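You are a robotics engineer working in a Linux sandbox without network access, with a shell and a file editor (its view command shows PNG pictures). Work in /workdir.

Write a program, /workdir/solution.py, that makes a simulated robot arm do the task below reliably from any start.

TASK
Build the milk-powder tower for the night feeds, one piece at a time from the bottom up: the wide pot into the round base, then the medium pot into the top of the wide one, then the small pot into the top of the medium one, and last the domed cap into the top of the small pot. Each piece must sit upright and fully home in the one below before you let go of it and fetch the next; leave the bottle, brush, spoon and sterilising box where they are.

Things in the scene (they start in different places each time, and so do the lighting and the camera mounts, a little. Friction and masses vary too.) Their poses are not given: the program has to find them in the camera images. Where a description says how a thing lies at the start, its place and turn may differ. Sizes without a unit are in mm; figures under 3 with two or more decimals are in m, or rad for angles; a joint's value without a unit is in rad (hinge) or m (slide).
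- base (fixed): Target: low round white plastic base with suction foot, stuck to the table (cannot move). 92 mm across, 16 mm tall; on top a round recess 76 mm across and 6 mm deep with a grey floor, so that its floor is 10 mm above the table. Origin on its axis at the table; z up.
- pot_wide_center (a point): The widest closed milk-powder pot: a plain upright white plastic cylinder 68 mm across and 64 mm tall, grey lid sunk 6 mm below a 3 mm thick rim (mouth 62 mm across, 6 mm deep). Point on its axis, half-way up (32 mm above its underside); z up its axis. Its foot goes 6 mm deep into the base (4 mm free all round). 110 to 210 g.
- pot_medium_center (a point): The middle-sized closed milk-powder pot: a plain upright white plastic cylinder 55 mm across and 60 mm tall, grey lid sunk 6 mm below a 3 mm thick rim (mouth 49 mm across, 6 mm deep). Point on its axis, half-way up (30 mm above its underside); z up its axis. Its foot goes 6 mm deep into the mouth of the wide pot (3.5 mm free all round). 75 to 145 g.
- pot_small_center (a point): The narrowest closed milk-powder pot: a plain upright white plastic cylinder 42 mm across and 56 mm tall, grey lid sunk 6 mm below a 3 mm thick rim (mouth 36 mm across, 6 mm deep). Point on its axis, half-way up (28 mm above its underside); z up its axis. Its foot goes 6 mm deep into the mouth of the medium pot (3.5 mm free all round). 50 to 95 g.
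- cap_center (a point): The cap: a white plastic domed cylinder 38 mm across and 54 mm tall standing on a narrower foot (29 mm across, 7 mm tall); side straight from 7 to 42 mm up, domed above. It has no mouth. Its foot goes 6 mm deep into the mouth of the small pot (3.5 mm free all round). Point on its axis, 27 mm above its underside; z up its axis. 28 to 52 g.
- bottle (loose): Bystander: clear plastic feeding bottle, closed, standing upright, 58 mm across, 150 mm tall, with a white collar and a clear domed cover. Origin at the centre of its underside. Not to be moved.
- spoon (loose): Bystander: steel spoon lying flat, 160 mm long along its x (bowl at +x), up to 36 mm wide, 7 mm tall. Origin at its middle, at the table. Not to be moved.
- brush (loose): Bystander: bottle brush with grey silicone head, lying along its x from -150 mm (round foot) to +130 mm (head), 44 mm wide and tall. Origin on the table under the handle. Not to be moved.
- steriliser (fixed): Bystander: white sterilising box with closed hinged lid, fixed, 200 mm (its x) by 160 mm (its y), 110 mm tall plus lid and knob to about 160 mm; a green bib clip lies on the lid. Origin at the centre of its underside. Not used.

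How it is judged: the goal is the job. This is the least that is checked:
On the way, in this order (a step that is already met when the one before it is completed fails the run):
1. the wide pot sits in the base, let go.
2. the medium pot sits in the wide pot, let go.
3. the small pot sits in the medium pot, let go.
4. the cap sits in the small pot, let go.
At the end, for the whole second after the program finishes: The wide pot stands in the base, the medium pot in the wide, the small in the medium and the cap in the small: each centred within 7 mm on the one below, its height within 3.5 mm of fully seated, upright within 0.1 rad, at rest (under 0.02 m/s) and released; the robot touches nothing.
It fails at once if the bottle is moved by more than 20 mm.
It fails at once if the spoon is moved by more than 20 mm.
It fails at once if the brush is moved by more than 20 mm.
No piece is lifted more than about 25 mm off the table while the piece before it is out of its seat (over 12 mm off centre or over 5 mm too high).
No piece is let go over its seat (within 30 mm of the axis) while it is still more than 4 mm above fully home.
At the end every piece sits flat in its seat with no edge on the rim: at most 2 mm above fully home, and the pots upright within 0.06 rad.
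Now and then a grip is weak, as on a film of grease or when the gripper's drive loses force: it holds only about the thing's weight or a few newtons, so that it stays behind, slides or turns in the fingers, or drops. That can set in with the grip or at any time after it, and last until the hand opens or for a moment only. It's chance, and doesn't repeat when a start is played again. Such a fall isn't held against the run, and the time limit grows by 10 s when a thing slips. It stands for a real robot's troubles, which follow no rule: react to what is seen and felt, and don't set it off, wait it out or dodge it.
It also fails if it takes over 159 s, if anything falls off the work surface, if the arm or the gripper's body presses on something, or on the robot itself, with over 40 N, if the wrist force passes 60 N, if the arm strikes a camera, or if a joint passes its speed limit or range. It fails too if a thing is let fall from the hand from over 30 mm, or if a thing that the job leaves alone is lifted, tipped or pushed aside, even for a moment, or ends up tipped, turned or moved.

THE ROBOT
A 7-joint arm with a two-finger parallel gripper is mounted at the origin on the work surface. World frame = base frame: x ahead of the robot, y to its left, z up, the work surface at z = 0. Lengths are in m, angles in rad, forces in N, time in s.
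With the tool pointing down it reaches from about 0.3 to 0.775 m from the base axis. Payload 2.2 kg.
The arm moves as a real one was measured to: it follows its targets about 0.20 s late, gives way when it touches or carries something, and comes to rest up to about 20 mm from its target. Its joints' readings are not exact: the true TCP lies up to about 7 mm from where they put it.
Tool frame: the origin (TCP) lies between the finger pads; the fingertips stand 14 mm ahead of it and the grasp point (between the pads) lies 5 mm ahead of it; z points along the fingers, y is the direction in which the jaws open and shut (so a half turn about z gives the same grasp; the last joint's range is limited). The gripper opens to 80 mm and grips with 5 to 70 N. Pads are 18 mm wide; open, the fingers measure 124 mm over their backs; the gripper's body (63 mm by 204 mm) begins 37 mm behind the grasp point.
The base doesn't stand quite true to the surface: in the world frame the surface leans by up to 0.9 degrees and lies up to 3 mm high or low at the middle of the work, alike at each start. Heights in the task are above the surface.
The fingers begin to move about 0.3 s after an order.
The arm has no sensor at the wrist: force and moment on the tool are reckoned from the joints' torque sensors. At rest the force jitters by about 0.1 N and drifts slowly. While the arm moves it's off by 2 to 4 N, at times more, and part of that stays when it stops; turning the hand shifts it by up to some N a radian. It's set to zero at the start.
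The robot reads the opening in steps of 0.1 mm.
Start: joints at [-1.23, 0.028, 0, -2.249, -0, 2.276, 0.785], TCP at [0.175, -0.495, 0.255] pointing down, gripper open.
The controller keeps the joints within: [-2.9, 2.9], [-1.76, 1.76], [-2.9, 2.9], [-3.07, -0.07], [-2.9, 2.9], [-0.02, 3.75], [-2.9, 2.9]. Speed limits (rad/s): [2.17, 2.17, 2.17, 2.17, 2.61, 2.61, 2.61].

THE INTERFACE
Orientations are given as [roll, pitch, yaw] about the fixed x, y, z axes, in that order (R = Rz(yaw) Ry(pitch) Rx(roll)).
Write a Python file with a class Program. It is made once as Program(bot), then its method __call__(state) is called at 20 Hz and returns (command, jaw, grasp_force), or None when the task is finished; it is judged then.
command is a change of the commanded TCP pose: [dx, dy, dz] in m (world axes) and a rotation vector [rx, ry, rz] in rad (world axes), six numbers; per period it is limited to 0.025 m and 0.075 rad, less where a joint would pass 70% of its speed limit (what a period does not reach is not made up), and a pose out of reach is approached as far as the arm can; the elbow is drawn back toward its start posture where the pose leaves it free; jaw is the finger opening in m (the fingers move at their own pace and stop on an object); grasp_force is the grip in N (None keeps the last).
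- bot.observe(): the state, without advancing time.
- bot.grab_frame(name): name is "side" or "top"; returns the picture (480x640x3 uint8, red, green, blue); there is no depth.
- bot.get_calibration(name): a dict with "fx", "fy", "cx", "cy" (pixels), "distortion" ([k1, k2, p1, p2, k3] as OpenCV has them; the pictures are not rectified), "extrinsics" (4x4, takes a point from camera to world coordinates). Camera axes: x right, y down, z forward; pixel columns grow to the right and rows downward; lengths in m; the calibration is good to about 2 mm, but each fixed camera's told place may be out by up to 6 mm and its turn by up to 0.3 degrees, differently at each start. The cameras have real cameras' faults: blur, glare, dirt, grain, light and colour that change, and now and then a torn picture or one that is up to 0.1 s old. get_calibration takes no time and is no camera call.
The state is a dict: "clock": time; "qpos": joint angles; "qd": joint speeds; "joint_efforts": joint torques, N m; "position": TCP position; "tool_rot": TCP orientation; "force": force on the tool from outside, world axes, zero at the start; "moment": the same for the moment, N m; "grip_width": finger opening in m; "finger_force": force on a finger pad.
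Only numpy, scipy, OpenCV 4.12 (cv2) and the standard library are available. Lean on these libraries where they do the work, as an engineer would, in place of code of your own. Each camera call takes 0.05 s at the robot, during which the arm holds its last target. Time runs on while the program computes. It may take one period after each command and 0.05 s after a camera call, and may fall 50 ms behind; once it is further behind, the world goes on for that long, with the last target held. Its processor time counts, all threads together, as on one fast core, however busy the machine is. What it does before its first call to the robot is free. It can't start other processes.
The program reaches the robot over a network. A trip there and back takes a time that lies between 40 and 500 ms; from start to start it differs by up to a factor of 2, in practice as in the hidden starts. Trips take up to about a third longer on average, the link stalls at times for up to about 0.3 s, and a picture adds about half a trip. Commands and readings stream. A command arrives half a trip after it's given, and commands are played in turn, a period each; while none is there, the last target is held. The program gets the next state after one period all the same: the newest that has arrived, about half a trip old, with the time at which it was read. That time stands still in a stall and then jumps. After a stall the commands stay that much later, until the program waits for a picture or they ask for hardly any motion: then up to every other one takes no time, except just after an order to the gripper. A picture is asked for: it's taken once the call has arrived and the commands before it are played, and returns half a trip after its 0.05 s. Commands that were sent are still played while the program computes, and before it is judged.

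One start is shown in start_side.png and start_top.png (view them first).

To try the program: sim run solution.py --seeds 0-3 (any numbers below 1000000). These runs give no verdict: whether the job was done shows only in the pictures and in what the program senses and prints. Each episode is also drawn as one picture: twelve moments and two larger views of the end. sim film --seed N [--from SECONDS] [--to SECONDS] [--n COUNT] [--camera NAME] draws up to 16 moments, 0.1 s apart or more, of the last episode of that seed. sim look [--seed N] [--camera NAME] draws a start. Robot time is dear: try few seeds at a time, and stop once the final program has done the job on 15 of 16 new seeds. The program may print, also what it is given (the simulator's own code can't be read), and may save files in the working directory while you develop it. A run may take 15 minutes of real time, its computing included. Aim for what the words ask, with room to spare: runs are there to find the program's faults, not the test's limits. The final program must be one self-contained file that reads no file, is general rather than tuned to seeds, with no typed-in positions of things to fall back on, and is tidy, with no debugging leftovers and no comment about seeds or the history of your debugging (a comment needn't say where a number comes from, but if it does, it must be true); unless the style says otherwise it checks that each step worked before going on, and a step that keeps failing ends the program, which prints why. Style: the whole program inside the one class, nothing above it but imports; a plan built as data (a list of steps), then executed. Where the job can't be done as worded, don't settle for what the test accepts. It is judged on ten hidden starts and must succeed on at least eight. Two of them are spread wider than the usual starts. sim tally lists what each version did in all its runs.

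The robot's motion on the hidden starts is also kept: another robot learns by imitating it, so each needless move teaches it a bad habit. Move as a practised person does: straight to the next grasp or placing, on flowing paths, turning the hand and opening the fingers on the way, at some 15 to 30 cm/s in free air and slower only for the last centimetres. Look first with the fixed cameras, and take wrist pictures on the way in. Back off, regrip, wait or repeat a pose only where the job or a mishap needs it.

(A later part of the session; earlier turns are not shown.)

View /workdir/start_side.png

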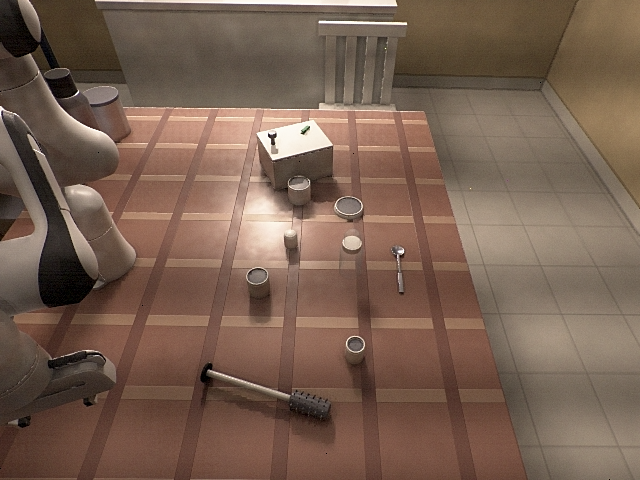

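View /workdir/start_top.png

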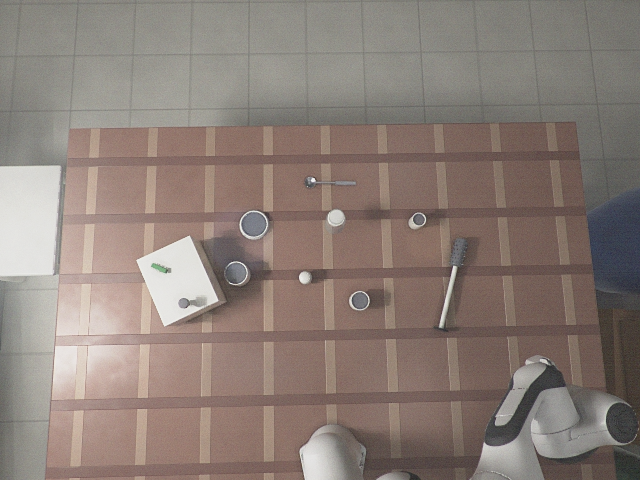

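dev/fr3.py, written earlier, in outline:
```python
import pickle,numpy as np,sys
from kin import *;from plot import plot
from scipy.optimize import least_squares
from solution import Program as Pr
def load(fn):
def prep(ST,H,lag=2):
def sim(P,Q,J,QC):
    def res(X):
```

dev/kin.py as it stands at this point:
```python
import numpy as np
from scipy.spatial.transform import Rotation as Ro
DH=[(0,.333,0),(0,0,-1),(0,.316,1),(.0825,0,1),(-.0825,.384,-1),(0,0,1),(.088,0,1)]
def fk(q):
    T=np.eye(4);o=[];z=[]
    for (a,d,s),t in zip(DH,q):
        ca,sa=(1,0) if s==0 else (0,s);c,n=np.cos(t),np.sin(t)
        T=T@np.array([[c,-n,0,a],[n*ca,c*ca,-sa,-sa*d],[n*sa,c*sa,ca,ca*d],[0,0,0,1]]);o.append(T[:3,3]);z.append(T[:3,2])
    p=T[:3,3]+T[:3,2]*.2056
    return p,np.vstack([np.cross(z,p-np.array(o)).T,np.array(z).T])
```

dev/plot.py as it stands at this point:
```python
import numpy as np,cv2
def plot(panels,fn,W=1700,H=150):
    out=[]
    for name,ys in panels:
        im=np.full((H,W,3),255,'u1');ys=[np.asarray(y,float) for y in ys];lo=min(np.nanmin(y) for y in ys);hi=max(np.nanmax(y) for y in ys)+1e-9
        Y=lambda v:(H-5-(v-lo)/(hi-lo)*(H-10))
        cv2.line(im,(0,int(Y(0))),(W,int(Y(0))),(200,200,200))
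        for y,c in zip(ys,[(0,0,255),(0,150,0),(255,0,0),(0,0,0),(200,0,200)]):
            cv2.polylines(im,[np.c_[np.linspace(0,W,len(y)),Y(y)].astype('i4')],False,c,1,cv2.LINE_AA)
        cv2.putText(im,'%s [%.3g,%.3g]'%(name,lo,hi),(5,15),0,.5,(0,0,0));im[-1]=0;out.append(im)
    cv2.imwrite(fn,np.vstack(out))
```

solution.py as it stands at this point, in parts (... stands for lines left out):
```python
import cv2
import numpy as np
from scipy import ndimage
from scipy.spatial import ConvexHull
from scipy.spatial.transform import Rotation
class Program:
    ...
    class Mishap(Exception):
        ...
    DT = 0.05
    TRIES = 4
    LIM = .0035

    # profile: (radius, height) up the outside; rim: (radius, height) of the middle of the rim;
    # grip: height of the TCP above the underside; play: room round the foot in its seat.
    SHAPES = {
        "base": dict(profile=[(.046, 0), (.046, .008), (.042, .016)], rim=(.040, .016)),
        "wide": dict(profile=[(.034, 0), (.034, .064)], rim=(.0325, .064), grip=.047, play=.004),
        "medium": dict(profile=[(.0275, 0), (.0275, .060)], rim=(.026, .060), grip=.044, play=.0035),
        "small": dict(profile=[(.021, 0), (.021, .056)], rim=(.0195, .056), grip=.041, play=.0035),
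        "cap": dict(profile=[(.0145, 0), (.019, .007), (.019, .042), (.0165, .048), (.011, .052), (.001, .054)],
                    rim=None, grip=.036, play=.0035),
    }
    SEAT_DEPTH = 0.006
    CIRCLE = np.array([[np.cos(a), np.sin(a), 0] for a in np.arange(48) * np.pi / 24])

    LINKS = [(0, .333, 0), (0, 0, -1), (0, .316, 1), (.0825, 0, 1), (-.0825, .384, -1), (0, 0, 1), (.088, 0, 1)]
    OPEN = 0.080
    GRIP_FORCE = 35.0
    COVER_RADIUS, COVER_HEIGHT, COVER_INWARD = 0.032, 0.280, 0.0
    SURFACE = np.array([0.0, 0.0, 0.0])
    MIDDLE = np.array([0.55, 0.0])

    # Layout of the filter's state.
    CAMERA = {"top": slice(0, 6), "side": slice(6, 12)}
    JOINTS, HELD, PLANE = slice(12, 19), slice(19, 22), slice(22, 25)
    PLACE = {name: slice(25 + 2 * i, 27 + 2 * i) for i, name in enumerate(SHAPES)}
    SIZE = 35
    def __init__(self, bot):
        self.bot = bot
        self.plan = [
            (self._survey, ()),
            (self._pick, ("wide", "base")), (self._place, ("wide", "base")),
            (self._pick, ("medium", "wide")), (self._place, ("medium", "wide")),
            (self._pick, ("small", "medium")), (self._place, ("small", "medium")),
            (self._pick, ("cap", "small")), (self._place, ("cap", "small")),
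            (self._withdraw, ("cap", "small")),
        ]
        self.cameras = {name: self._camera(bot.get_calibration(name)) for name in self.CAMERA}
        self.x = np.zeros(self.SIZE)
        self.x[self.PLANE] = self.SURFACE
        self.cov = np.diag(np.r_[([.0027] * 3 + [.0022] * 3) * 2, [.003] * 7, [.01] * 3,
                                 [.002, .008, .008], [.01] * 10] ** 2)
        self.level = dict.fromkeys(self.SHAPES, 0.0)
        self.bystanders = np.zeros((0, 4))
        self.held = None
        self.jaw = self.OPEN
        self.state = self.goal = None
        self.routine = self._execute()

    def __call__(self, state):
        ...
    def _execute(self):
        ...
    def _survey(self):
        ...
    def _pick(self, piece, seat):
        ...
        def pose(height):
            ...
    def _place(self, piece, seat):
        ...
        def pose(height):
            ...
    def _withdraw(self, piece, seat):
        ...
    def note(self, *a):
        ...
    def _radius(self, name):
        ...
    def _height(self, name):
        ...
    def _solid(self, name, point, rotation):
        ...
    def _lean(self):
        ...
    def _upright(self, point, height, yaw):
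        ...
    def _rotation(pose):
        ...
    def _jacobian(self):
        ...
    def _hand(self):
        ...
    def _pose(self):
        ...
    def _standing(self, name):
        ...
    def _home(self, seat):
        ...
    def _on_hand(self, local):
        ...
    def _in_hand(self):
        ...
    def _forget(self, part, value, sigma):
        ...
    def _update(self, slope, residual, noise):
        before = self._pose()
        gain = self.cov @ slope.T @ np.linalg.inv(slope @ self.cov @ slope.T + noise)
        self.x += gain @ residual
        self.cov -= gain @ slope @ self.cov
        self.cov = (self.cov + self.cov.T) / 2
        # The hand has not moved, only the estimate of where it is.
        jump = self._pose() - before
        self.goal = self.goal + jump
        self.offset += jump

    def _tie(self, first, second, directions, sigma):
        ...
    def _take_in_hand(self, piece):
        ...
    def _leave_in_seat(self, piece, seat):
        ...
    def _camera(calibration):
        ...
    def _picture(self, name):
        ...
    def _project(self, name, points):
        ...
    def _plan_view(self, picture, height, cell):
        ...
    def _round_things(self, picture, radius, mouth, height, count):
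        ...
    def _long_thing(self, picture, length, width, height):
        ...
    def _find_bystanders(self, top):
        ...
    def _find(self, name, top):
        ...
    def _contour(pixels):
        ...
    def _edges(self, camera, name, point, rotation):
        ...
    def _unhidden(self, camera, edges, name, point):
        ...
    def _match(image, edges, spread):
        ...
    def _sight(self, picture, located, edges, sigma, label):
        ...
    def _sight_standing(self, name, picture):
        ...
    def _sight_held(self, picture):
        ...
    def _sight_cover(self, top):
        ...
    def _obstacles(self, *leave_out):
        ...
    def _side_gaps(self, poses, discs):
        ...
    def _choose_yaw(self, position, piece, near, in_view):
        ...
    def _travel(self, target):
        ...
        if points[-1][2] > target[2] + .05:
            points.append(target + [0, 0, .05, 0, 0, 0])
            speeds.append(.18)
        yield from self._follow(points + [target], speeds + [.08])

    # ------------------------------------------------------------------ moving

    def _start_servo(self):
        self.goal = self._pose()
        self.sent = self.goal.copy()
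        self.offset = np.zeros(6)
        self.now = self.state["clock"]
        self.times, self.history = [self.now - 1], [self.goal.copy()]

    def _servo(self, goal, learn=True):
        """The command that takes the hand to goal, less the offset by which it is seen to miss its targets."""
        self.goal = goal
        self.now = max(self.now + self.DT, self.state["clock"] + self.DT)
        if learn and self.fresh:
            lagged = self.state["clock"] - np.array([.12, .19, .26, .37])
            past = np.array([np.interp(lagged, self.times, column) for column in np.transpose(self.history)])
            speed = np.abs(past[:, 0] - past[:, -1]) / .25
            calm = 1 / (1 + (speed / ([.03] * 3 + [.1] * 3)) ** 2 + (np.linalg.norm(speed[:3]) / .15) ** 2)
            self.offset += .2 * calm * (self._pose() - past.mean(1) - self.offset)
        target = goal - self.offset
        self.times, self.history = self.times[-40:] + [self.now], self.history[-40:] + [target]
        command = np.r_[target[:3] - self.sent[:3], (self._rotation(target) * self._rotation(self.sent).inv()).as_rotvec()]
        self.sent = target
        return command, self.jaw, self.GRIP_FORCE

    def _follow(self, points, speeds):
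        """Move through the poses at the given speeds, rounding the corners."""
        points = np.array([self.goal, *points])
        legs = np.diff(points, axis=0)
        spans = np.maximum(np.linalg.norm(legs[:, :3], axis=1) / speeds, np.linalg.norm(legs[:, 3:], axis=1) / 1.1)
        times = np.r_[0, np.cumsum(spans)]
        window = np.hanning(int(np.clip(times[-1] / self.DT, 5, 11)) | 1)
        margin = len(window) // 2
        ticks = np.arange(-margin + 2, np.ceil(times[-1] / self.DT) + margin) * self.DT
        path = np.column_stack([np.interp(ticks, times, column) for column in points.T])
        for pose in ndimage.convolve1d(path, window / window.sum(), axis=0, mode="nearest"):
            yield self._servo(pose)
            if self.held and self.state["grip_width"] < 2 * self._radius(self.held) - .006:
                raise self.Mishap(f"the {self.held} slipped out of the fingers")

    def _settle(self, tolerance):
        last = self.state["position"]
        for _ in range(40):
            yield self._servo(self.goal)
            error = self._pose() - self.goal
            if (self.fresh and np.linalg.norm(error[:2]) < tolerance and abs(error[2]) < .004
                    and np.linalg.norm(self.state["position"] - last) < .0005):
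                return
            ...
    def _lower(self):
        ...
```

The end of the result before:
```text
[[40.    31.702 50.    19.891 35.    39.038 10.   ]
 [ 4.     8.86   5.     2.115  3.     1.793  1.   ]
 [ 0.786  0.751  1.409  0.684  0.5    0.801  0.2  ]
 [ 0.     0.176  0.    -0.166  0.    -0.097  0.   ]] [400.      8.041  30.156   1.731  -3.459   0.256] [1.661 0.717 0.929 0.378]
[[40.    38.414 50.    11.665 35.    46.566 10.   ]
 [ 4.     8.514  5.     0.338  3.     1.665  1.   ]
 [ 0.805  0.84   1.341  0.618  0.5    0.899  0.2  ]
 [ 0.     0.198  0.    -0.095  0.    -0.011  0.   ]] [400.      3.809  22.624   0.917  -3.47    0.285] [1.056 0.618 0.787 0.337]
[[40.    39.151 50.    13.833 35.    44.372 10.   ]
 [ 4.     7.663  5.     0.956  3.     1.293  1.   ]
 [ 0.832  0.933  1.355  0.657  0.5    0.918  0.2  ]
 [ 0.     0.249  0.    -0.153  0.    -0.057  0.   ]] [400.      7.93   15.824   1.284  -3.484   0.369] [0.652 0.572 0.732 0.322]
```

```bash
cd /workdir/dev; for k in 4 5; do OMP_NUM_THREADS=1 python3 fr3.py $k > o$k.txt & done; wait; cat o4.txt o5.txt
cat > fr4.py <<'E'
from fr3 import *
Q,J,QC=prep(*load('probe.pkl'),4);P=np.load('P4.npy')
o=sim(P[None],Q[60:],J[60:],QC[60:])[:,0]-Q[60:];e=np.einsum('tij,tj->ti',J[60:],o)
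Q,J,QC=[a[100:] for a in prep(*load('probe2.pkl'),4)];o=sim(P[None],Q,J,QC)[:,0]-Q;e2=np.einsum('tij,tj->ti',J,o)
plot([('e',np.clip(e[:,:3],-.005,.005).T),('r',np.clip(e[:,3:],-.03,.03).T),('e',np.clip(e2[:,:3],-.005,.005).T),('r',e2[:,3:].T)],'z.png')
E
python3 fr4.py
```

View /workdir/dev/z.png

```text
[[40.    51.765 50.    14.564 35.    53.389 10.   ]
 [ 4.     7.78   5.     1.988  3.     0.657  1.   ]
 [ 0.836  1.179  1.271  0.711  0.5    1.11   0.2  ]
 [ 0.     0.359  0.    -0.137  0.     0.017  0.   ]] [400.      5.702   3.247   0.643  -3.473   0.498] [0.511 0.564 0.649 0.348]
[[40.    50.967 50.    15.642 35.    51.172 10.   ]
 [ 4.     8.305  5.     3.084  3.     1.6    1.   ]
 [ 0.849  1.2    1.27   0.719  0.5    1.099  0.2  ]
 [ 0.     0.333  0.    -0.13   0.     0.013  0.   ]] [400.      5.958  12.655   0.504  -3.506   1.991] [0.495 0.579 0.688 0.327]
Traceback (most recent call last):
  File "/workdir/dev/fr4.py", line 2, in <module>
    Q,J,QC=prep(*load('probe.pkl'),4);P=np.load('P4.npy')
                 ~~~~^^^^^^^^^^^^^
  File "/workdir/dev/fr3.py", line 11, in load
    for st,c in d['log']:
        ^^^^
ValueError: too many values to unpack (expected 2)
```

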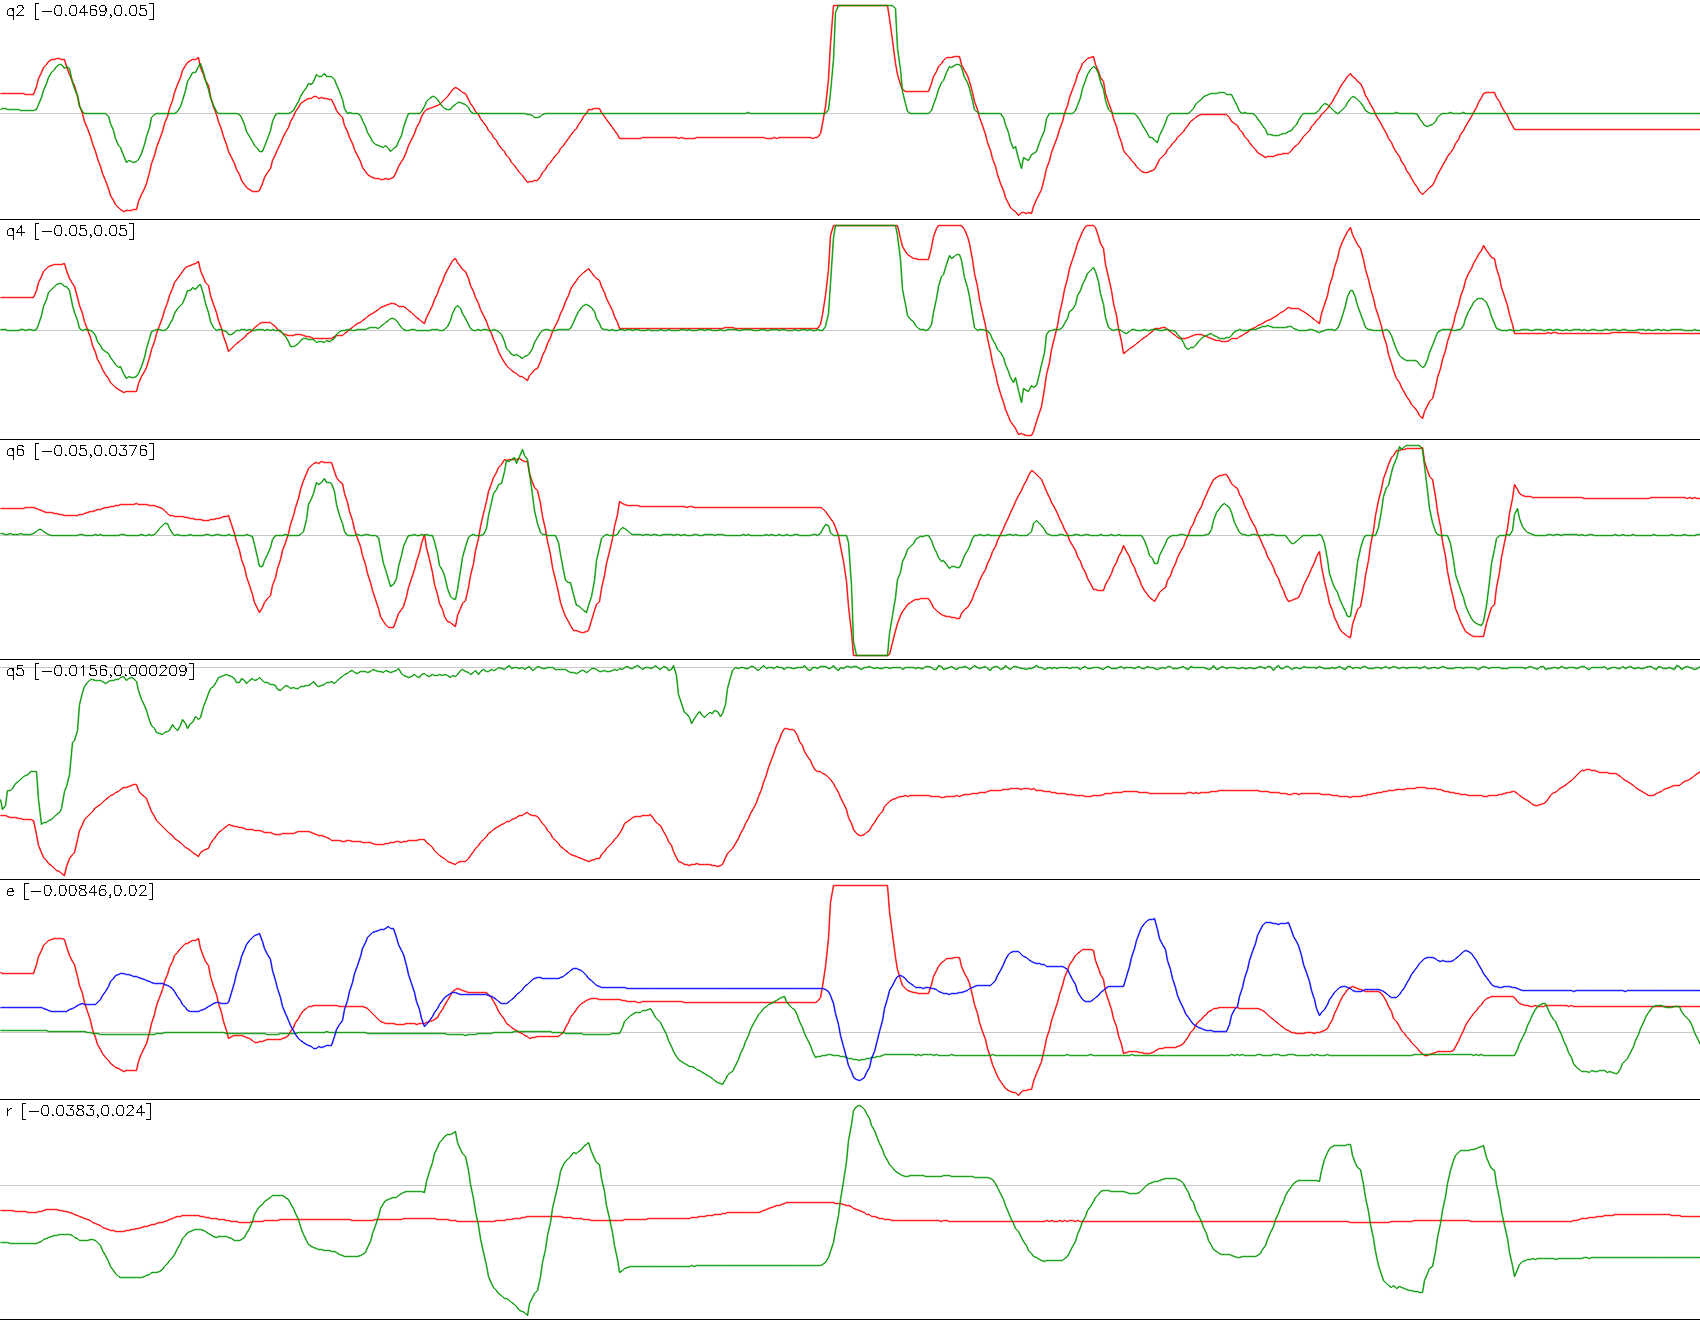

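```bash
cd /workdir/dev; cat > fr5.py <<'E'
from fr3 import *
def load2(fn):
    d=pickle.load(open(fn,'rb'))
    if 'L' in d:
        L=d['L'];o=np.r_[np.array([.175,-.495,.255])-L[0]['position'],-L[0]['pose'][3:5],0]
        return L,[((l['sent']+o)[:3],Pr._rotation(l['sent']+o)) for l in L]
    if len(d['log'][0])==2: return load(fn)
    return [l[0] for l in d['log']],[(l[1],Ro.from_euler('xyz',[np.pi,0,l[2]])) for l in d['log']]
WT={None:0,'wide':1.6,'medium':1.1,'small':.7,'cap':.4}
def wins(fn,n=24):
    ST,H=load2(fn);Q,J,QC=prep(ST,H,4);t=np.array([s['clock'] for s in ST]);F=np.array([s['force'][2] for s in ST]);W=[]
    for i in range(8,len(Q)-n-1,12):
        if np.abs(np.diff(t[i-6:i+n])-.05).max()>.02 or F[i:i+n].max()>3.5 or np.abs(np.diff(Q[i:i+n],axis=0)).max()>.035 or ST[i].get('held')!=ST[i+n].get('held'): continue
        W.append((Q[i:i+n],J[i:i+n],QC[i:i+n],(Q[i]-Q[i-1])*20,WT[ST[i].get('held')]))
    return W
def sim2(P,Q,J,QC,V,wt):
    P=P[:,None];kq,dq,f,b=[P[...,i:i+7] for i in (0,7,14,21)];kx,kr,dx,dr,fz,tau,m=[P[...,i,None] for i in range(28,35)]
    q=Q[:,0]+0*kq;v=V+0*kq;qc=QC[:,0]-V*.05+0*kq;out=[];I=np.eye(7)
    for i in range(Q.shape[1]):
        out.append(q);Ji=J[:,i];A=Ji[:,:3].transpose(0,2,1)@Ji[:,:3];B=Ji[:,3:].transpose(0,2,1)@Ji[:,3:]
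        K=kq[...,None]*I+kx[...,None]*A+kr[...,None]*B;M=m[...,None]*(1.5*A+.02*B+.1*I)/.05;D=dq[...,None]*I+dx[...,None]*A+dr[...,None]*B+K*.05+M
        qc=qc+(QC[:,i]-qc)*tau
        t=(K@(qc-q)[...,None]+M@v[...,None])[...,0]+b+(fz-wt[:,None])*Ji[:,2]
        for it in range(10):
            for j in range(7):
                r=t[...,j]-np.einsum('pnj,pnj->pn',D[...,j,:],v)+D[...,j,j]*v[...,j];v[...,j]=(r-np.clip(r,-f[...,j],f[...,j]))/D[...,j,j]
        q=q+v*.05
    return np.stack(out,2)
def fit(W,P0,free,reg=2):
    Q,J,QC,V,wt=[np.array([w[k] for w in W]) for k in range(5)];sc=np.maximum(np.abs(P0[free]),.5)
    def res(X):
        P=np.tile(P0,(len(X),1));P[:,free]+=X*sc;o=sim2(P,Q,J,QC,V,wt)-Q
        e=np.einsum('wtij,pwtj->pwti',J,o)[:,:,3::2,:5]*[1,1,1,.15,.15]*1e3
        return np.c_[e.reshape(len(X),-1),X*reg]
    def jac(x):
        r=res(np.vstack([x,x+np.eye(len(x))*.01]));return ((r[1:]-r[0])/.01).T
    s=least_squares(lambda x:res(x[None])[0],np.zeros(len(free)),jac,max_nfev=15,loss='soft_l1',f_scale=.5);P=P0.copy();P[free]+=s.x*sc
    print(len(W),'\n',P[:28].reshape(4,7),P[28:],np.abs(s.fun[:-len(free)]).reshape(-1,5).mean(0));return P
if __name__=='__main__':
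    Ws=[wins(f) for f in sys.argv[1:]]
    P=fit(sum(Ws,[]),np.r_[np.load('P4.npy'),1],np.array([i for i in range(35) if i not in(0,2,6,13,20,21,23,27,28)]));np.save('PA.npy',P)
    for W in Ws: fit(W,P,np.array([15,17,19,32,33]))
E
time python3 fr5.py probe.pkl probe2.pkl log1/s{3,5,6}.pkl
```

```text
126 
 [[40.    52.223 50.    19.108 56.689 76.377 10.   ]
 [ 3.553  8.57  -0.469  5.232 -1.58   5.182  1.   ]
 [ 0.711  1.272  1.047  0.828  1.627  1.779  0.2  ]
 [ 0.     0.351  0.    -0.177  0.441  0.161  0.   ]] [400.      2.263  19.771   1.454  -3.388   1.355   2.146] [0.507 0.611 0.588 0.327 0.262]
15 
 [[40.    52.223 50.    19.108 56.689 76.377 10.   ]
 [ 3.553  8.57  -0.469  5.232 -1.58   5.182  1.   ]
 [ 0.711  1.048  1.047  0.93   1.627  1.748  0.2  ]
 [ 0.     0.351  0.    -0.177  0.441  0.161  0.   ]] [400.      2.263  19.771   1.454  -3.205   1.681   2.146] [0.242 0.746 0.386 0.192 0.115]
54 
 [[40.    52.223 50.    19.108 56.689 76.377 10.   ]
 [ 3.553  8.57  -0.469  5.232 -1.58   5.182  1.   ]
 [ 0.711  1.275  1.047  0.78   1.627  1.63   0.2  ]
 [ 0.     0.351  0.    -0.177  0.441  0.161  0.   ]] [400.      2.263  19.771   1.454  -3.435   0.964   2.146] [0.232 0.321 0.255 0.172 0.147]
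13 
 [[40.    52.223 50.    19.108 56.689 76.377 10.   ]
 [ 3.553  8.57  -0.469  5.232 -1.58   5.182  1.   ]
 [ 0.711  1.244  1.047  0.792  1.627  1.964  0.2  ]
 [ 0.     0.351  0.    -0.177  0.441  0.161  0.   ]] [400.      2.263  19.771   1.454  -3.567   0.872   2.146] [0.39  0.644 0.403 0.417 0.15 ]
17 
 [[40.    52.223 50.    19.108 56.689 76.377 10.   ]
 [ 3.553  8.57  -0.469  5.232 -1.58   5.182  1.   ]
 [ 0.711  1.282  1.047  0.811  1.627  1.753  0.2  ]
 [ 0.     0.351  0.    -0.177  0.441  0.161  0.   ]] [400.      2.263  19.771   1.454  -3.522   1.118   2.146] [0.723 0.766 0.697 0.376 0.355]
27 
 [[40.    52.223 50.    19.108 56.689 76.377 10.   ]
 [ 3.553  8.57  -0.469  5.232 -1.58   5.182  1.   ]
 [ 0.711  1.211  1.047  0.895  1.627  1.833  0.2  ]
 [ 0.     0.351  0.    -0.177  0.441  0.161  0.   ]] [400.      2.263  19.771   1.454  -2.901   1.493   2.146] [0.855 0.921 1.055 0.63  0.381]

real	0m5.666s
user	0m9.563s
sys	0m0.191s
```

```bash
cd /workdir; python3 - <<'E'
s=open('solution.py').read()
a=s.index('    def _start_servo(self):');b=s.index('    def _follow(self')
s=s[:a]+'''    def _start_servo(self):
        self.goal = self._pose()
        self.sent = self.START.copy()
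        self.offset = np.zeros(6)
        self.now = self.state["clock"]
        self.times, self.history = [self.now - 1], [self.goal.copy()]
        self.push = np.zeros(7)
        self.ahead = self.sent - self.goal

    def _servo(self, goal, learn=True):
        """The command that takes the hand to goal.

        The arm is a spring between its target and its joints' friction. The target is set ahead by what
        that friction and the load take up, and by the offset that is still seen to remain.
        """
        self.goal = goal
        self.now = max(self.now, self.state["clock"]) + self.DT
        jacobian, pose = self._jacobian(), self._pose()
        misread = jacobian @ self.x[self.JOINTS]
        if learn and self.fresh:
            lagged = self.state["clock"] - np.array([.17, .24, .31, .44])
            past = np.array([np.interp(lagged, self.times, column) for column in np.transpose(self.history)])
            speed = np.abs(past[:, 0] - past[:, -1]) / .27
            haste = np.linalg.norm(speed[:3]) / self.A1
            calm = 1 / (1 + (speed / ([.015] * 3 + [.05] * 3)) ** 2 + haste ** 2)
            self.offset += self.A2 * calm * (pose - misread - past.mean(1) - self.offset) - .02 * min(haste, 3) * self.offset
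        if learn:
            wanted = np.linalg.pinv(jacobian) @ (goal - pose - np.r_[self.A5 * jacobian @ self.state["qd"]])
            self.push += .5 * (np.tanh(wanted / self.A3) - self.push)
        load = self.SAG + (self.SHAPES[self.held]["weight"] if self.held else 0)
        torque = self.A4 * self.FRICTION * self.push - self.TORQUE_BIAS + load * jacobian[2]
        stiffness = np.diag(self.JOINT_STIFFNESS) + jacobian.T @ np.diag(self.TOOL_STIFFNESS) @ jacobian
        self.ahead += .7 * (jacobian @ np.linalg.solve(stiffness, torque) - self.ahead)
        aim = goal - misread - self.offset
        self.times, self.history = self.times[-40:] + [self.now], self.history[-40:] + [aim]
        target = aim + self.ahead
        command = np.r_[target[:3] - self.sent[:3], (self._rotation(target) * self._rotation(self.sent).inv()).as_rotvec()]
        self.sent = target
        return command, self.jaw, self.GRIP_FORCE

'''+s[b:]
s=s.replace('''        jump = self._pose() - before
        self.goal = self.goal + jump
        self.offset += jump
''','''        self.goal = self.goal + self._pose() - before
''')
s=s.replace('''    OPEN = 0.080
''','''    START = np.array([.175, -.495, .255, 0, 0, -1.23])
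    JOINT_STIFFNESS = np.array([40, 52, 50, 19, 50, 70, 10.])
    TOOL_STIFFNESS = np.array([400, 400, 400, 3, 3, 3.])
    FRICTION = np.array([.6, 1.2, .8, .8, .6, 1.6, .1])
    TORQUE_BIAS = np.array([0, .35, 0, -.18, 0, .15, 0])
    SAG = 3.4
    A1, A2, A3, A4, A5 = .05, .12, .002, .85, .1
    OPEN = 0.080
''')
s=s.replace("grip=.047,","grip=.047, weight=1.6,").replace("grip=.044,","grip=.044, weight=1.1,").replace("grip=.041,","grip=.041, weight=.7,").replace("grip=.036,","grip=.036, weight=.4,")
open('solution.py','w').write(s)
E
cd dev; cat > sur.py <<'E'
import sys,numpy as np,pickle
sys.path.insert(0,'..')
from solution import Program as Pr
from kin import *;from plot import plot
from multiprocessing import Pool
def fkR(q):
    T=np.eye(3)
    for (a,d,s),t in zip(DH,q): T=T@Ro.from_euler('XZ',[s*np.pi/2,t]).as_matrix()
    return Ro.from_matrix(T)*Ro.from_euler('z',-np.pi/4)
cal=pickle.load(open('cap/s1.pkl','rb'))['cal']
class Bot:
    def get_calibration(s,n): return cal[n]
def run(a):
    seed,A=a;rg=np.random.default_rng(seed);P=np.load('P4.npy') if seed%2 else np.load('PA.npy')
    kq,dq,f,b=P[:28].reshape(4,7).copy();dq=np.maximum(dq,1);kx,kr,dx,dr,fz,tau=P[28:34];f*=1+rg.normal(0,.1,7);fz+=rg.normal(0,.4);m=1.5
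    q0=np.array([-1.23,.028,0,-2.249,0,2.276,.785]);q=q0.copy();qc=q0.copy();v=q*0;hist=[q0.copy()]*(4+(seed//2)%2)
    class T(Pr):
        def _execute(s):
            for k in range(5):
                r,az=rg.uniform(.42,.72),rg.uniform(-.5,.5);g=np.array([r*np.cos(az),r*np.sin(az),rg.uniform(.06,.2),0,0,-1.4]);up=np.array([0,0,1,0,0,0.])
                hi=max(g[2],s.goal[2])+.05;a=s.goal.copy();a[2]=hi;b=g.copy();b[2]=hi
                s.mark=s.goal.copy();yield from s._follow([a,b,g],[.15,.28,.08])
                for i in range(8): yield s._servo(s.goal)
                e1=s._pose()-g;g=g+np.r_[rg.normal(0,.002,2),0,0,0,0]
                yield from s._follow([g-up*.013],[.03])
                for i in range(8): yield s._servo(s.goal)
                e2=s._pose()-s.goal;e3=[]
                for i in range(20):
                    yield s._servo(s.goal-up*.001);e3.append(s._pose()-s.goal)
                for i in range(10): yield s._servo(s.goal)
                out.append([np.hypot(*e1[:2]),np.hypot(*e2[:2]),np.linalg.norm(np.array(e3)[:,:2],axis=1).max(),np.hypot(*e3[-1][3:5])/5])
    T.A1,T.A2,T.A3,T.A4,T.A5=A;out=[];p=T(Bot());tp,tR=fk(qc)[0],fkR(qc);log=[];I=np.eye(7)
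    for i in range(5000):
        x,J=fk(q);r=p(dict(clock=i*.05,qpos=q,qd=v.copy(),position=x,tool_rot=fkR(q).as_euler('xyz'),force=np.zeros(3),grip_width=.08))
        if r is None: break
        log.append(np.r_[p._pose()-p.goal,r[0]]);tp=tp+r[0][:3];tR=Ro.from_rotvec(r[0][3:])*tR
        for it in range(2):
            xc,Jc=fk(qc);Jp=np.linalg.pinv(Jc);qc=qc+Jp@np.r_[tp-xc,(tR*fkR(qc).inv()).as_rotvec()]+(I-Jp@Jc)@(q0-qc)*.03*(it==0)
        hist=hist[1:]+[qc];A_=J[:3].T@J[:3];B=J[3:].T@J[3:]
        K=np.diag(kq)+kx*A_+kr*B;M=m*(1.5*A_+.02*B+.1*I)/.05;D=np.diag(dq)+max(dx,15)*A_+dr*B+K*.05+M;t=K@(hist[0]-q)+b+fz*J[2]+M@v
        for it in range(12):
            for j in range(7):
                rr=t[j]-D[j]@v+D[j,j]*v[j];v[j]=(rr-max(-f[j],min(f[j],rr)))/D[j,j]
        q=q+v*.05
    return np.array(out)*1e3,np.array(log)
if __name__=='__main__':
    np.set_printoptions(precision=2,suppress=True)
    for A in eval(sys.argv[1]):
        R=Pool(4).map(run,[(s,A) for s in range(8)]);o=np.vstack([r[0] for r in R]);print(A,o.mean(0),np.percentile(o,95,axis=0),'jerk %.2f'%(1e3*np.mean([np.abs(np.diff(r[1][:,6:9],axis=0)).mean() for r in R])))
    l=R[0][1];plot([('e',np.clip(l[:,:3],-.006,.006).T),('r',np.clip(l[:,3:5],-.03,.03).T),('c',l[:,6:9].T)],'z.png',H=250)
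E
export OMP_NUM_THREADS=1; time python3 sur.py "[(.05,.12,.002,0,.1),(.05,.12,.002,.85,.1),(.05,.12,.002,.85,.2),(.05,.12,.002,.85,0),(.05,.12,.004,.85,.1),(.05,.12,.002,.7,.1),(.05,.06,.002,.85,.1),(.05,.2,.002,.7,.1),(.1,.12,.002,.7,.1),(.05,.12,.004,.7,.1)]"
```

```text
(0.05, 0.12, 0.002, 0, 0.1) [2.07 0.93 1.22 0.57] [3.56 2.3  2.62 1.38] jerk 0.18
(0.05, 0.12, 0.002, 0.85, 0.1) [0.84 0.72 1.11 0.49] [1.69 1.66 2.08 1.05] jerk 0.29
(0.05, 0.12, 0.002, 0.85, 0.2) [1.35 0.7  1.37 0.91] [2.43 1.35 2.14 1.57] jerk 0.39
(0.05, 0.12, 0.002, 0.85, 0) [0.89 0.77 1.15 0.55] [1.64 1.94 2.3  1.45] jerk 0.26
(0.05, 0.12, 0.004, 0.85, 0.1) [0.91 0.75 1.15 0.5 ] [1.65 1.36 2.09 1.09] jerk 0.26
(0.05, 0.12, 0.002, 0.7, 0.1) [0.89 0.71 1.08 0.44] [1.69 1.4  1.92 1.05] jerk 0.26
(0.05, 0.06, 0.002, 0.85, 0.1) [0.87 0.71 1.05 0.55] [1.89 1.35 1.9  1.3 ] jerk 0.29
(0.05, 0.2, 0.002, 0.7, 0.1) [0.82 0.75 1.15 0.43] [1.79 1.48 2.08 1.02] jerk 0.26
(0.1, 0.12, 0.002, 0.7, 0.1) [0.9  0.75 1.08 0.48] [2.03 1.6  2.04 1.08] jerk 0.26
(0.05, 0.12, 0.004, 0.7, 0.1) [1.   0.78 1.15 0.48] [1.97 1.58 2.05 1.03] jerk 0.24

real	0m21.639s
user	1m18.371s
sys	0m0.556s
```

```bash
cd /workdir; python3 - <<'E'
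s=open('solution.py').read()
s=s.replace("self.offset += self.A2 * calm * (pose - misread - past.mean(1) - self.offset) - .02 * min(haste, 3) * self.offset",
"miss = calm * (pose - misread - past.mean(1) - self.offset)\n            self.offset += self.A2 * miss - self.A7 * min(haste, 3) * self.offset\n            self.miss = miss")
s=s.replace("aim = goal - misread - self.offset","aim = goal - misread - self.offset - self.A6 * self.miss").replace("self.offset = np.zeros(6)","self.offset, self.miss = np.zeros((2, 6))")
s=s.replace("A1, A2, A3, A4, A5 = .05, .12, .002, .85, .1","A1, A2, A3, A4, A5, A6, A7 = .05, .12, .002, .75, .08, 0, .02")
open('solution.py','w').write(s)
E
cd dev; sed -i 's/T.A5=A/T.A5,T.A6,T.A7=A/' sur.py; export OMP_NUM_THREADS=1; python3 sur.py "[(.05,.12,.002,.75,.07,0,.02),(.05,.12,.002,.75,.07,.5,.02),(.05,.12,.002,.75,.07,1,.02),(.05,.12,.003,.7,.07,1.5,.02),(.05,.12,.003,.6,.07,1,.02),(.05,.06,.003,.75,.07,1,.02),(.05,.12,.003,.75,.07,1,0),(.1,.12,.003,.75,.07,1,.0),(.1,.08,.003,.75,.07,.7,.005)]"
```

View /workdir/dev/z.png

```text
(0.05, 0.12, 0.002, 0.75, 0.07, 0, 0.02) [0.85 0.75 1.09 0.44] [1.69 1.65 2.26 0.92] jerk 0.25
(0.05, 0.12, 0.002, 0.75, 0.07, 0.5, 0.02) [0.78 0.71 1.19 0.42] [1.64 1.74 2.27 0.86] jerk 0.26
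(0.05, 0.12, 0.002, 0.75, 0.07, 1, 0.02) [0.84 0.85 1.43 0.5 ] [1.68 2.74 2.9  1.04] jerk 0.28
(0.05, 0.12, 0.003, 0.7, 0.07, 1.5, 0.02) [0.93 1.06 1.8  0.52] [1.88 2.39 3.01 1.13] jerk 0.29
(0.05, 0.12, 0.003, 0.6, 0.07, 1, 0.02) [0.77 0.77 1.29 0.5 ] [1.57 1.68 2.19 1.13] jerk 0.25
(0.05, 0.06, 0.003, 0.75, 0.07, 1, 0.02) [0.78 0.75 1.27 0.44] [1.69 1.78 2.19 1.21] jerk 0.27
(0.05, 0.12, 0.003, 0.75, 0.07, 1, 0) [0.78 0.85 1.34 0.47] [1.85 1.9  2.7  1.11] jerk 0.27
(0.1, 0.12, 0.003, 0.75, 0.07, 1, 0.0) [0.95 0.9  1.38 0.52] [2.25 2.35 2.59 1.25] jerk 0.28
(0.1, 0.08, 0.003, 0.75, 0.07, 0.7, 0.005) [0.82 0.79 1.2  0.49] [2.07 1.72 2.17 1.  ] jerk 0.27
```

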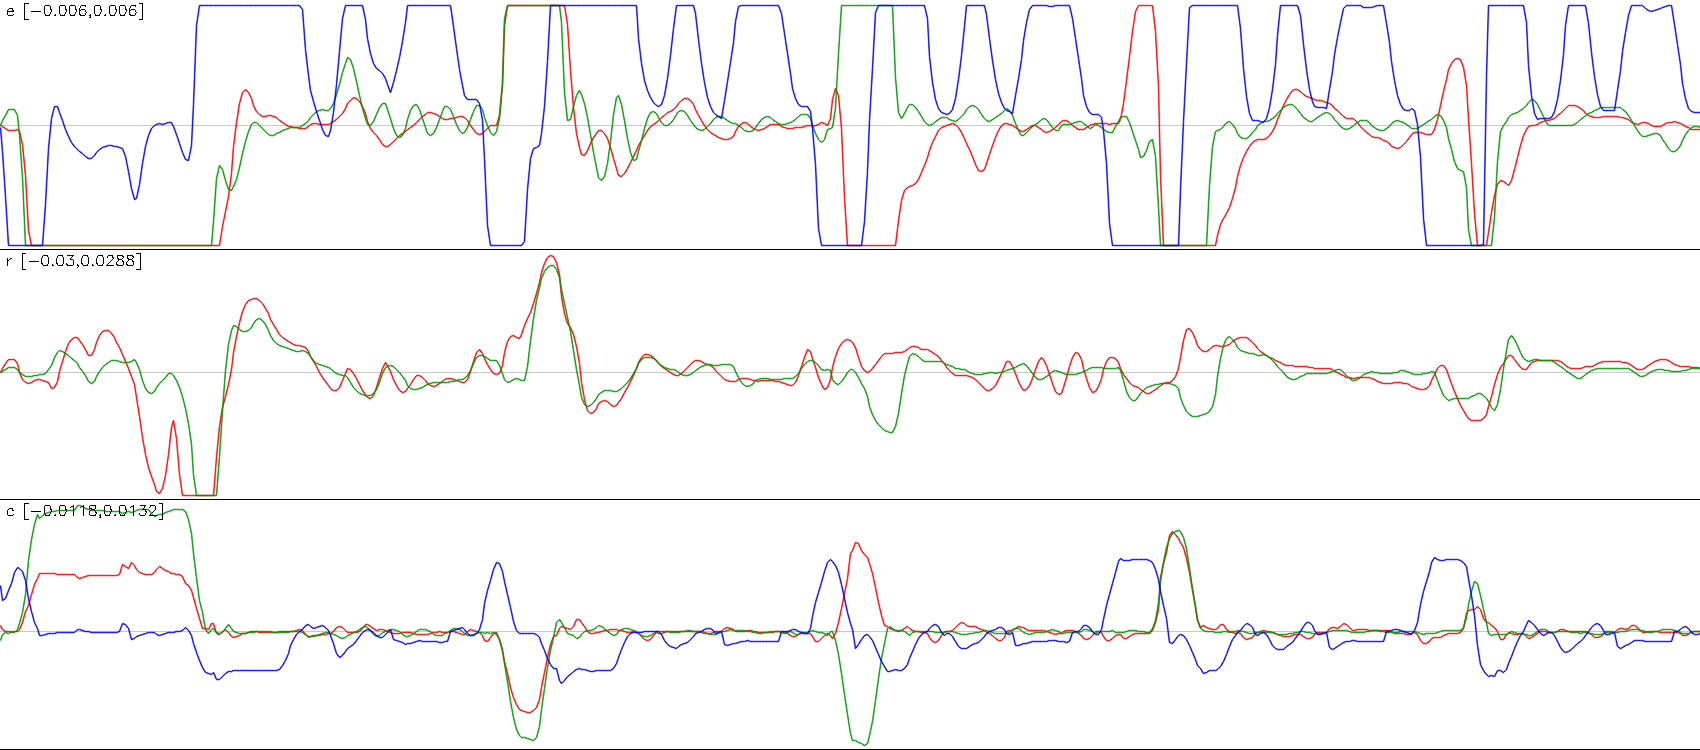

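```bash
cd /workdir/dev; export OMP_NUM_THREADS=1; for f in ".3, 1.2, .3, .8, .3, 1.6, .1" ".15, 1.2, .15, .8, .4, 1.6, .05"; do sed -i "s/FRICTION = np.array(.*/FRICTION = np.array([$f])/" ../solution.py; python3 sur.py "[(.05,.12,.002,.75,.07,0,.02),(.05,.12,.002,.8,.1,.4,.02),(.05,.12,.003,.85,.1,.4,.02)]"; done
cat > calib.py <<'E'
import sys,pickle,numpy as np
sys.path.insert(0,'..')
from solution import Program as Pr
np.set_printoptions(precision=2,suppress=True,linewidth=220)
G=slice(35,46)  # cover inward, lateral, height; joint means(7); spare
class R(Pr):
    SIZE=46
    def _on_hand(s,local):
        p,sl=super()._on_hand(local)
        if local[2]<-.2:
            a=np.pi/4-s.state['qpos'][6];o=np.array([np.cos(a),np.sin(a),0]);Rm=s._hand()[1].as_matrix()
            B=Rm@np.c_[-o,np.cross([0,0,1],o),[0,0,-1]];p=p+B@s.x[35:38];sl[:,35:38]=B
        return p,sl
    def note(s,*a): s.N.append(a)
def replay(fn,g=None,common=False):
    d=pickle.load(open(fn,'rb'))
    class Bot:
        def get_calibration(s,n): return d['cal'][n]
    p=R(Bot());p.N=[];c=p.cov;p.cov=np.zeros((46,46));p.cov[:35,:35]=c
    idx=np.r_[22:25,35:45]
    if g is None: g=(np.r_[Pr.SURFACE,np.zeros(10)],np.diag(np.r_[.002,.008,.008,.004,.002,.008,[.002 if common else 1e-6]*7]**2))
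    p.x[idx]=g[0];p.cov[np.ix_(idx,idx)]=g[1]
    A=np.eye(46);A[12:19,38:45]=np.eye(7);p.x=A@p.x;p.cov=A@p.cov@A.T
    P=d['P'];p.state=P[1][2];p.goal=p._pose();top=('top',P[0][1]);p._find_bystanders(top)
    for n in p.SHAPES: p._find(n,top)
    for n in p.SHAPES: p._sight_standing(n,('side',P[1][1]))
    order=list(p.SHAPES);k=1;T=[n for n in d['N'] if n[2]=='touch'];out=[]
    for i in range(2,len(P)):
        cam,im,st,_,_,held,lev,_=P[i];p.state=st;pic=(cam,im)
        if k>4: break
        tt=[t for t in T if t[1]==i-1]
        if tt:
            gap=p._in_hand()[0]-p._home(order[k-1])[0];out.append(gap*1e3)
            if abs(gap[2])>.006: break
            p._leave_in_seat(order[k],order[k-1]);k+=1;continue
        if held and not p.held:
            p._take_in_hand(held)
            if k>1:p._sight_standing(order[k-1],pic)
            if any(l['held']==held and l['finger_force']<25 for l in d['L']): p.cov[21,21]+=.01**2
        elif cam=='top':
            if abs(st['force'][2])>8: break
            p._sight_cover(pic)
            if not held and k>1: p._sight_standing(order[k-1],pic)
        elif held: p._sight_standing(order[k-1],pic);p._sight_held(pic)
    return p,(p.x[idx],p.cov[np.ix_(idx,idx)]),out
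if __name__=='__main__':
  for common in (False,True):
    g=None
    for fn in sys.argv[1:]: p,g,out=replay(fn,g,common)
    print('G',g[0]*1e3,'\n +-',np.sqrt(np.diag(g[1]))*1e3)
    for fn in sys.argv[1:]:
        p,_,out=replay(fn,(g[0],g[1]*1e-3),common)
        print(fn,'q',p.x[12:19]*1e3,'touch',np.array(out)[:,2] if out else '','held',*[n[3] for n in p.N if n[:2]==('sight','held')])
E
sed -i 's/        self.x = np.zeros(self.SIZE)/        self.x = np.zeros(self.SIZE)/' ../solution.py; python3 calib.py log1/s{1,2,3,4,5,6}.pkl
```

```text
(0.05, 0.12, 0.002, 0.75, 0.07, 0, 0.02) [0.88 0.75 1.   0.48] [2.05 1.69 2.19 0.99] jerk 0.24
(0.05, 0.12, 0.002, 0.8, 0.1, 0.4, 0.02) [0.73 0.53 0.96 0.53] [1.46 1.07 2.01 1.09] jerk 0.27
(0.05, 0.12, 0.003, 0.85, 0.1, 0.4, 0.02) [0.77 0.59 1.03 0.57] [1.36 1.27 2.05 1.19] jerk 0.27
(0.05, 0.12, 0.002, 0.75, 0.07, 0, 0.02) [0.88 0.74 1.01 0.48] [2.08 1.72 2.32 1.12] jerk 0.24
(0.05, 0.12, 0.002, 0.8, 0.1, 0.4, 0.02) [0.72 0.57 0.98 0.53] [1.36 1.41 2.1  1.26] jerk 0.27
(0.05, 0.12, 0.003, 0.85, 0.1, 0.4, 0.02) [0.78 0.6  1.03 0.57] [1.31 1.38 2.13 1.49] jerk 0.27
G [-0.66 11.11  0.56 -1.02  2.14 -0.09  0.    0.    0.   -0.    0.   -0.    0.  ] 
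 +- [1.26 1.85 1.1  0.72 0.58 2.28 0.   0.   0.   0.   0.   0.   0.  ]
log1/s1.pkl q [ 3.31  1.58  2.15 -3.27  0.81 -1.39  0.01] touch [2.78] held [-0.59  0.12]
log1/s2.pkl q [ 1.09 -0.47  1.02  2.05 -0.14 -0.43 -0.  ] touch  held
log1/s3.pkl q [ 2.03  1.32  0.18 -2.22  2.02 -3.56 -0.04] touch [-0.02  0.56  0.43  0.2 ] held [-0.92  0.62] [-0.25 -0.71] [-0.57 -0.98] [-0.34 -0.6 ]
log1/s4.pkl q [ 0.74  0.73  0.5  -1.38 -0.17  0.22  0.  ] touch  held
log1/s5.pkl q [ 0.53  1.15  0.83 -2.62 -0.4   0.38 -0.01] touch [  0.33  -0.01 -25.94] held [-0.22 -0.12] [-0.12 -0.12] [0.81 6.1 ]
log1/s6.pkl q [ 3.06  1.3   3.51 -3.8   2.07 -3.67 -0.  ] touch [ 0.54  0.09  0.01 -0.26] held [-1.   -0.26] [-1.04 -0.07] [-0.12 -0.11] [-0.19  0.38]
G [-0.59 10.69  0.6  -0.44  2.39  1.    2.09  1.21  1.34 -2.16  1.67 -2.47 -0.  ] 
 +- [1.27 1.88 1.11 0.82 0.67 2.37 1.55 1.57 1.57 1.52 1.91 1.85 2.  ]
log1/s1.pkl q [ 4.26  2.19  2.79 -4.49  2.33 -3.18 -0.  ] touch [2.24] held [-0.34  0.23]
log1/s2.pkl q [ 2.57  0.73  1.81  0.26  1.67 -2.96 -0.01] touch  held
log1/s3.pkl q [ 3.    1.71  0.4  -2.49  3.47 -4.91 -0.05] touch [0.06 0.54 0.34 0.22] held [-0.42  0.32] [-0.21 -0.72] [-0.44 -0.86] [-0.35 -0.68]
log1/s4.pkl q [ 2.07  1.86  1.27 -3.26  1.64 -2.3  -0.  ] touch  held
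log1/s5.pkl q [ 1.43  1.59  1.37 -3.41  1.6  -1.63 -0.  ] touch [  0.29   0.09 -27.02] held [-0.05 -0.17] [-0.14 -0.23] [0.87 6.38]
log1/s6.pkl q [ 4.01  1.75  3.31 -4.35  2.69 -5.44 -0.03] touch [ 0.4   0.04  0.01 -0.43] held [-0.86 -0.17] [-0.88 -0.04] [ 0.03 -0.15] [-0.2   0.42]
```

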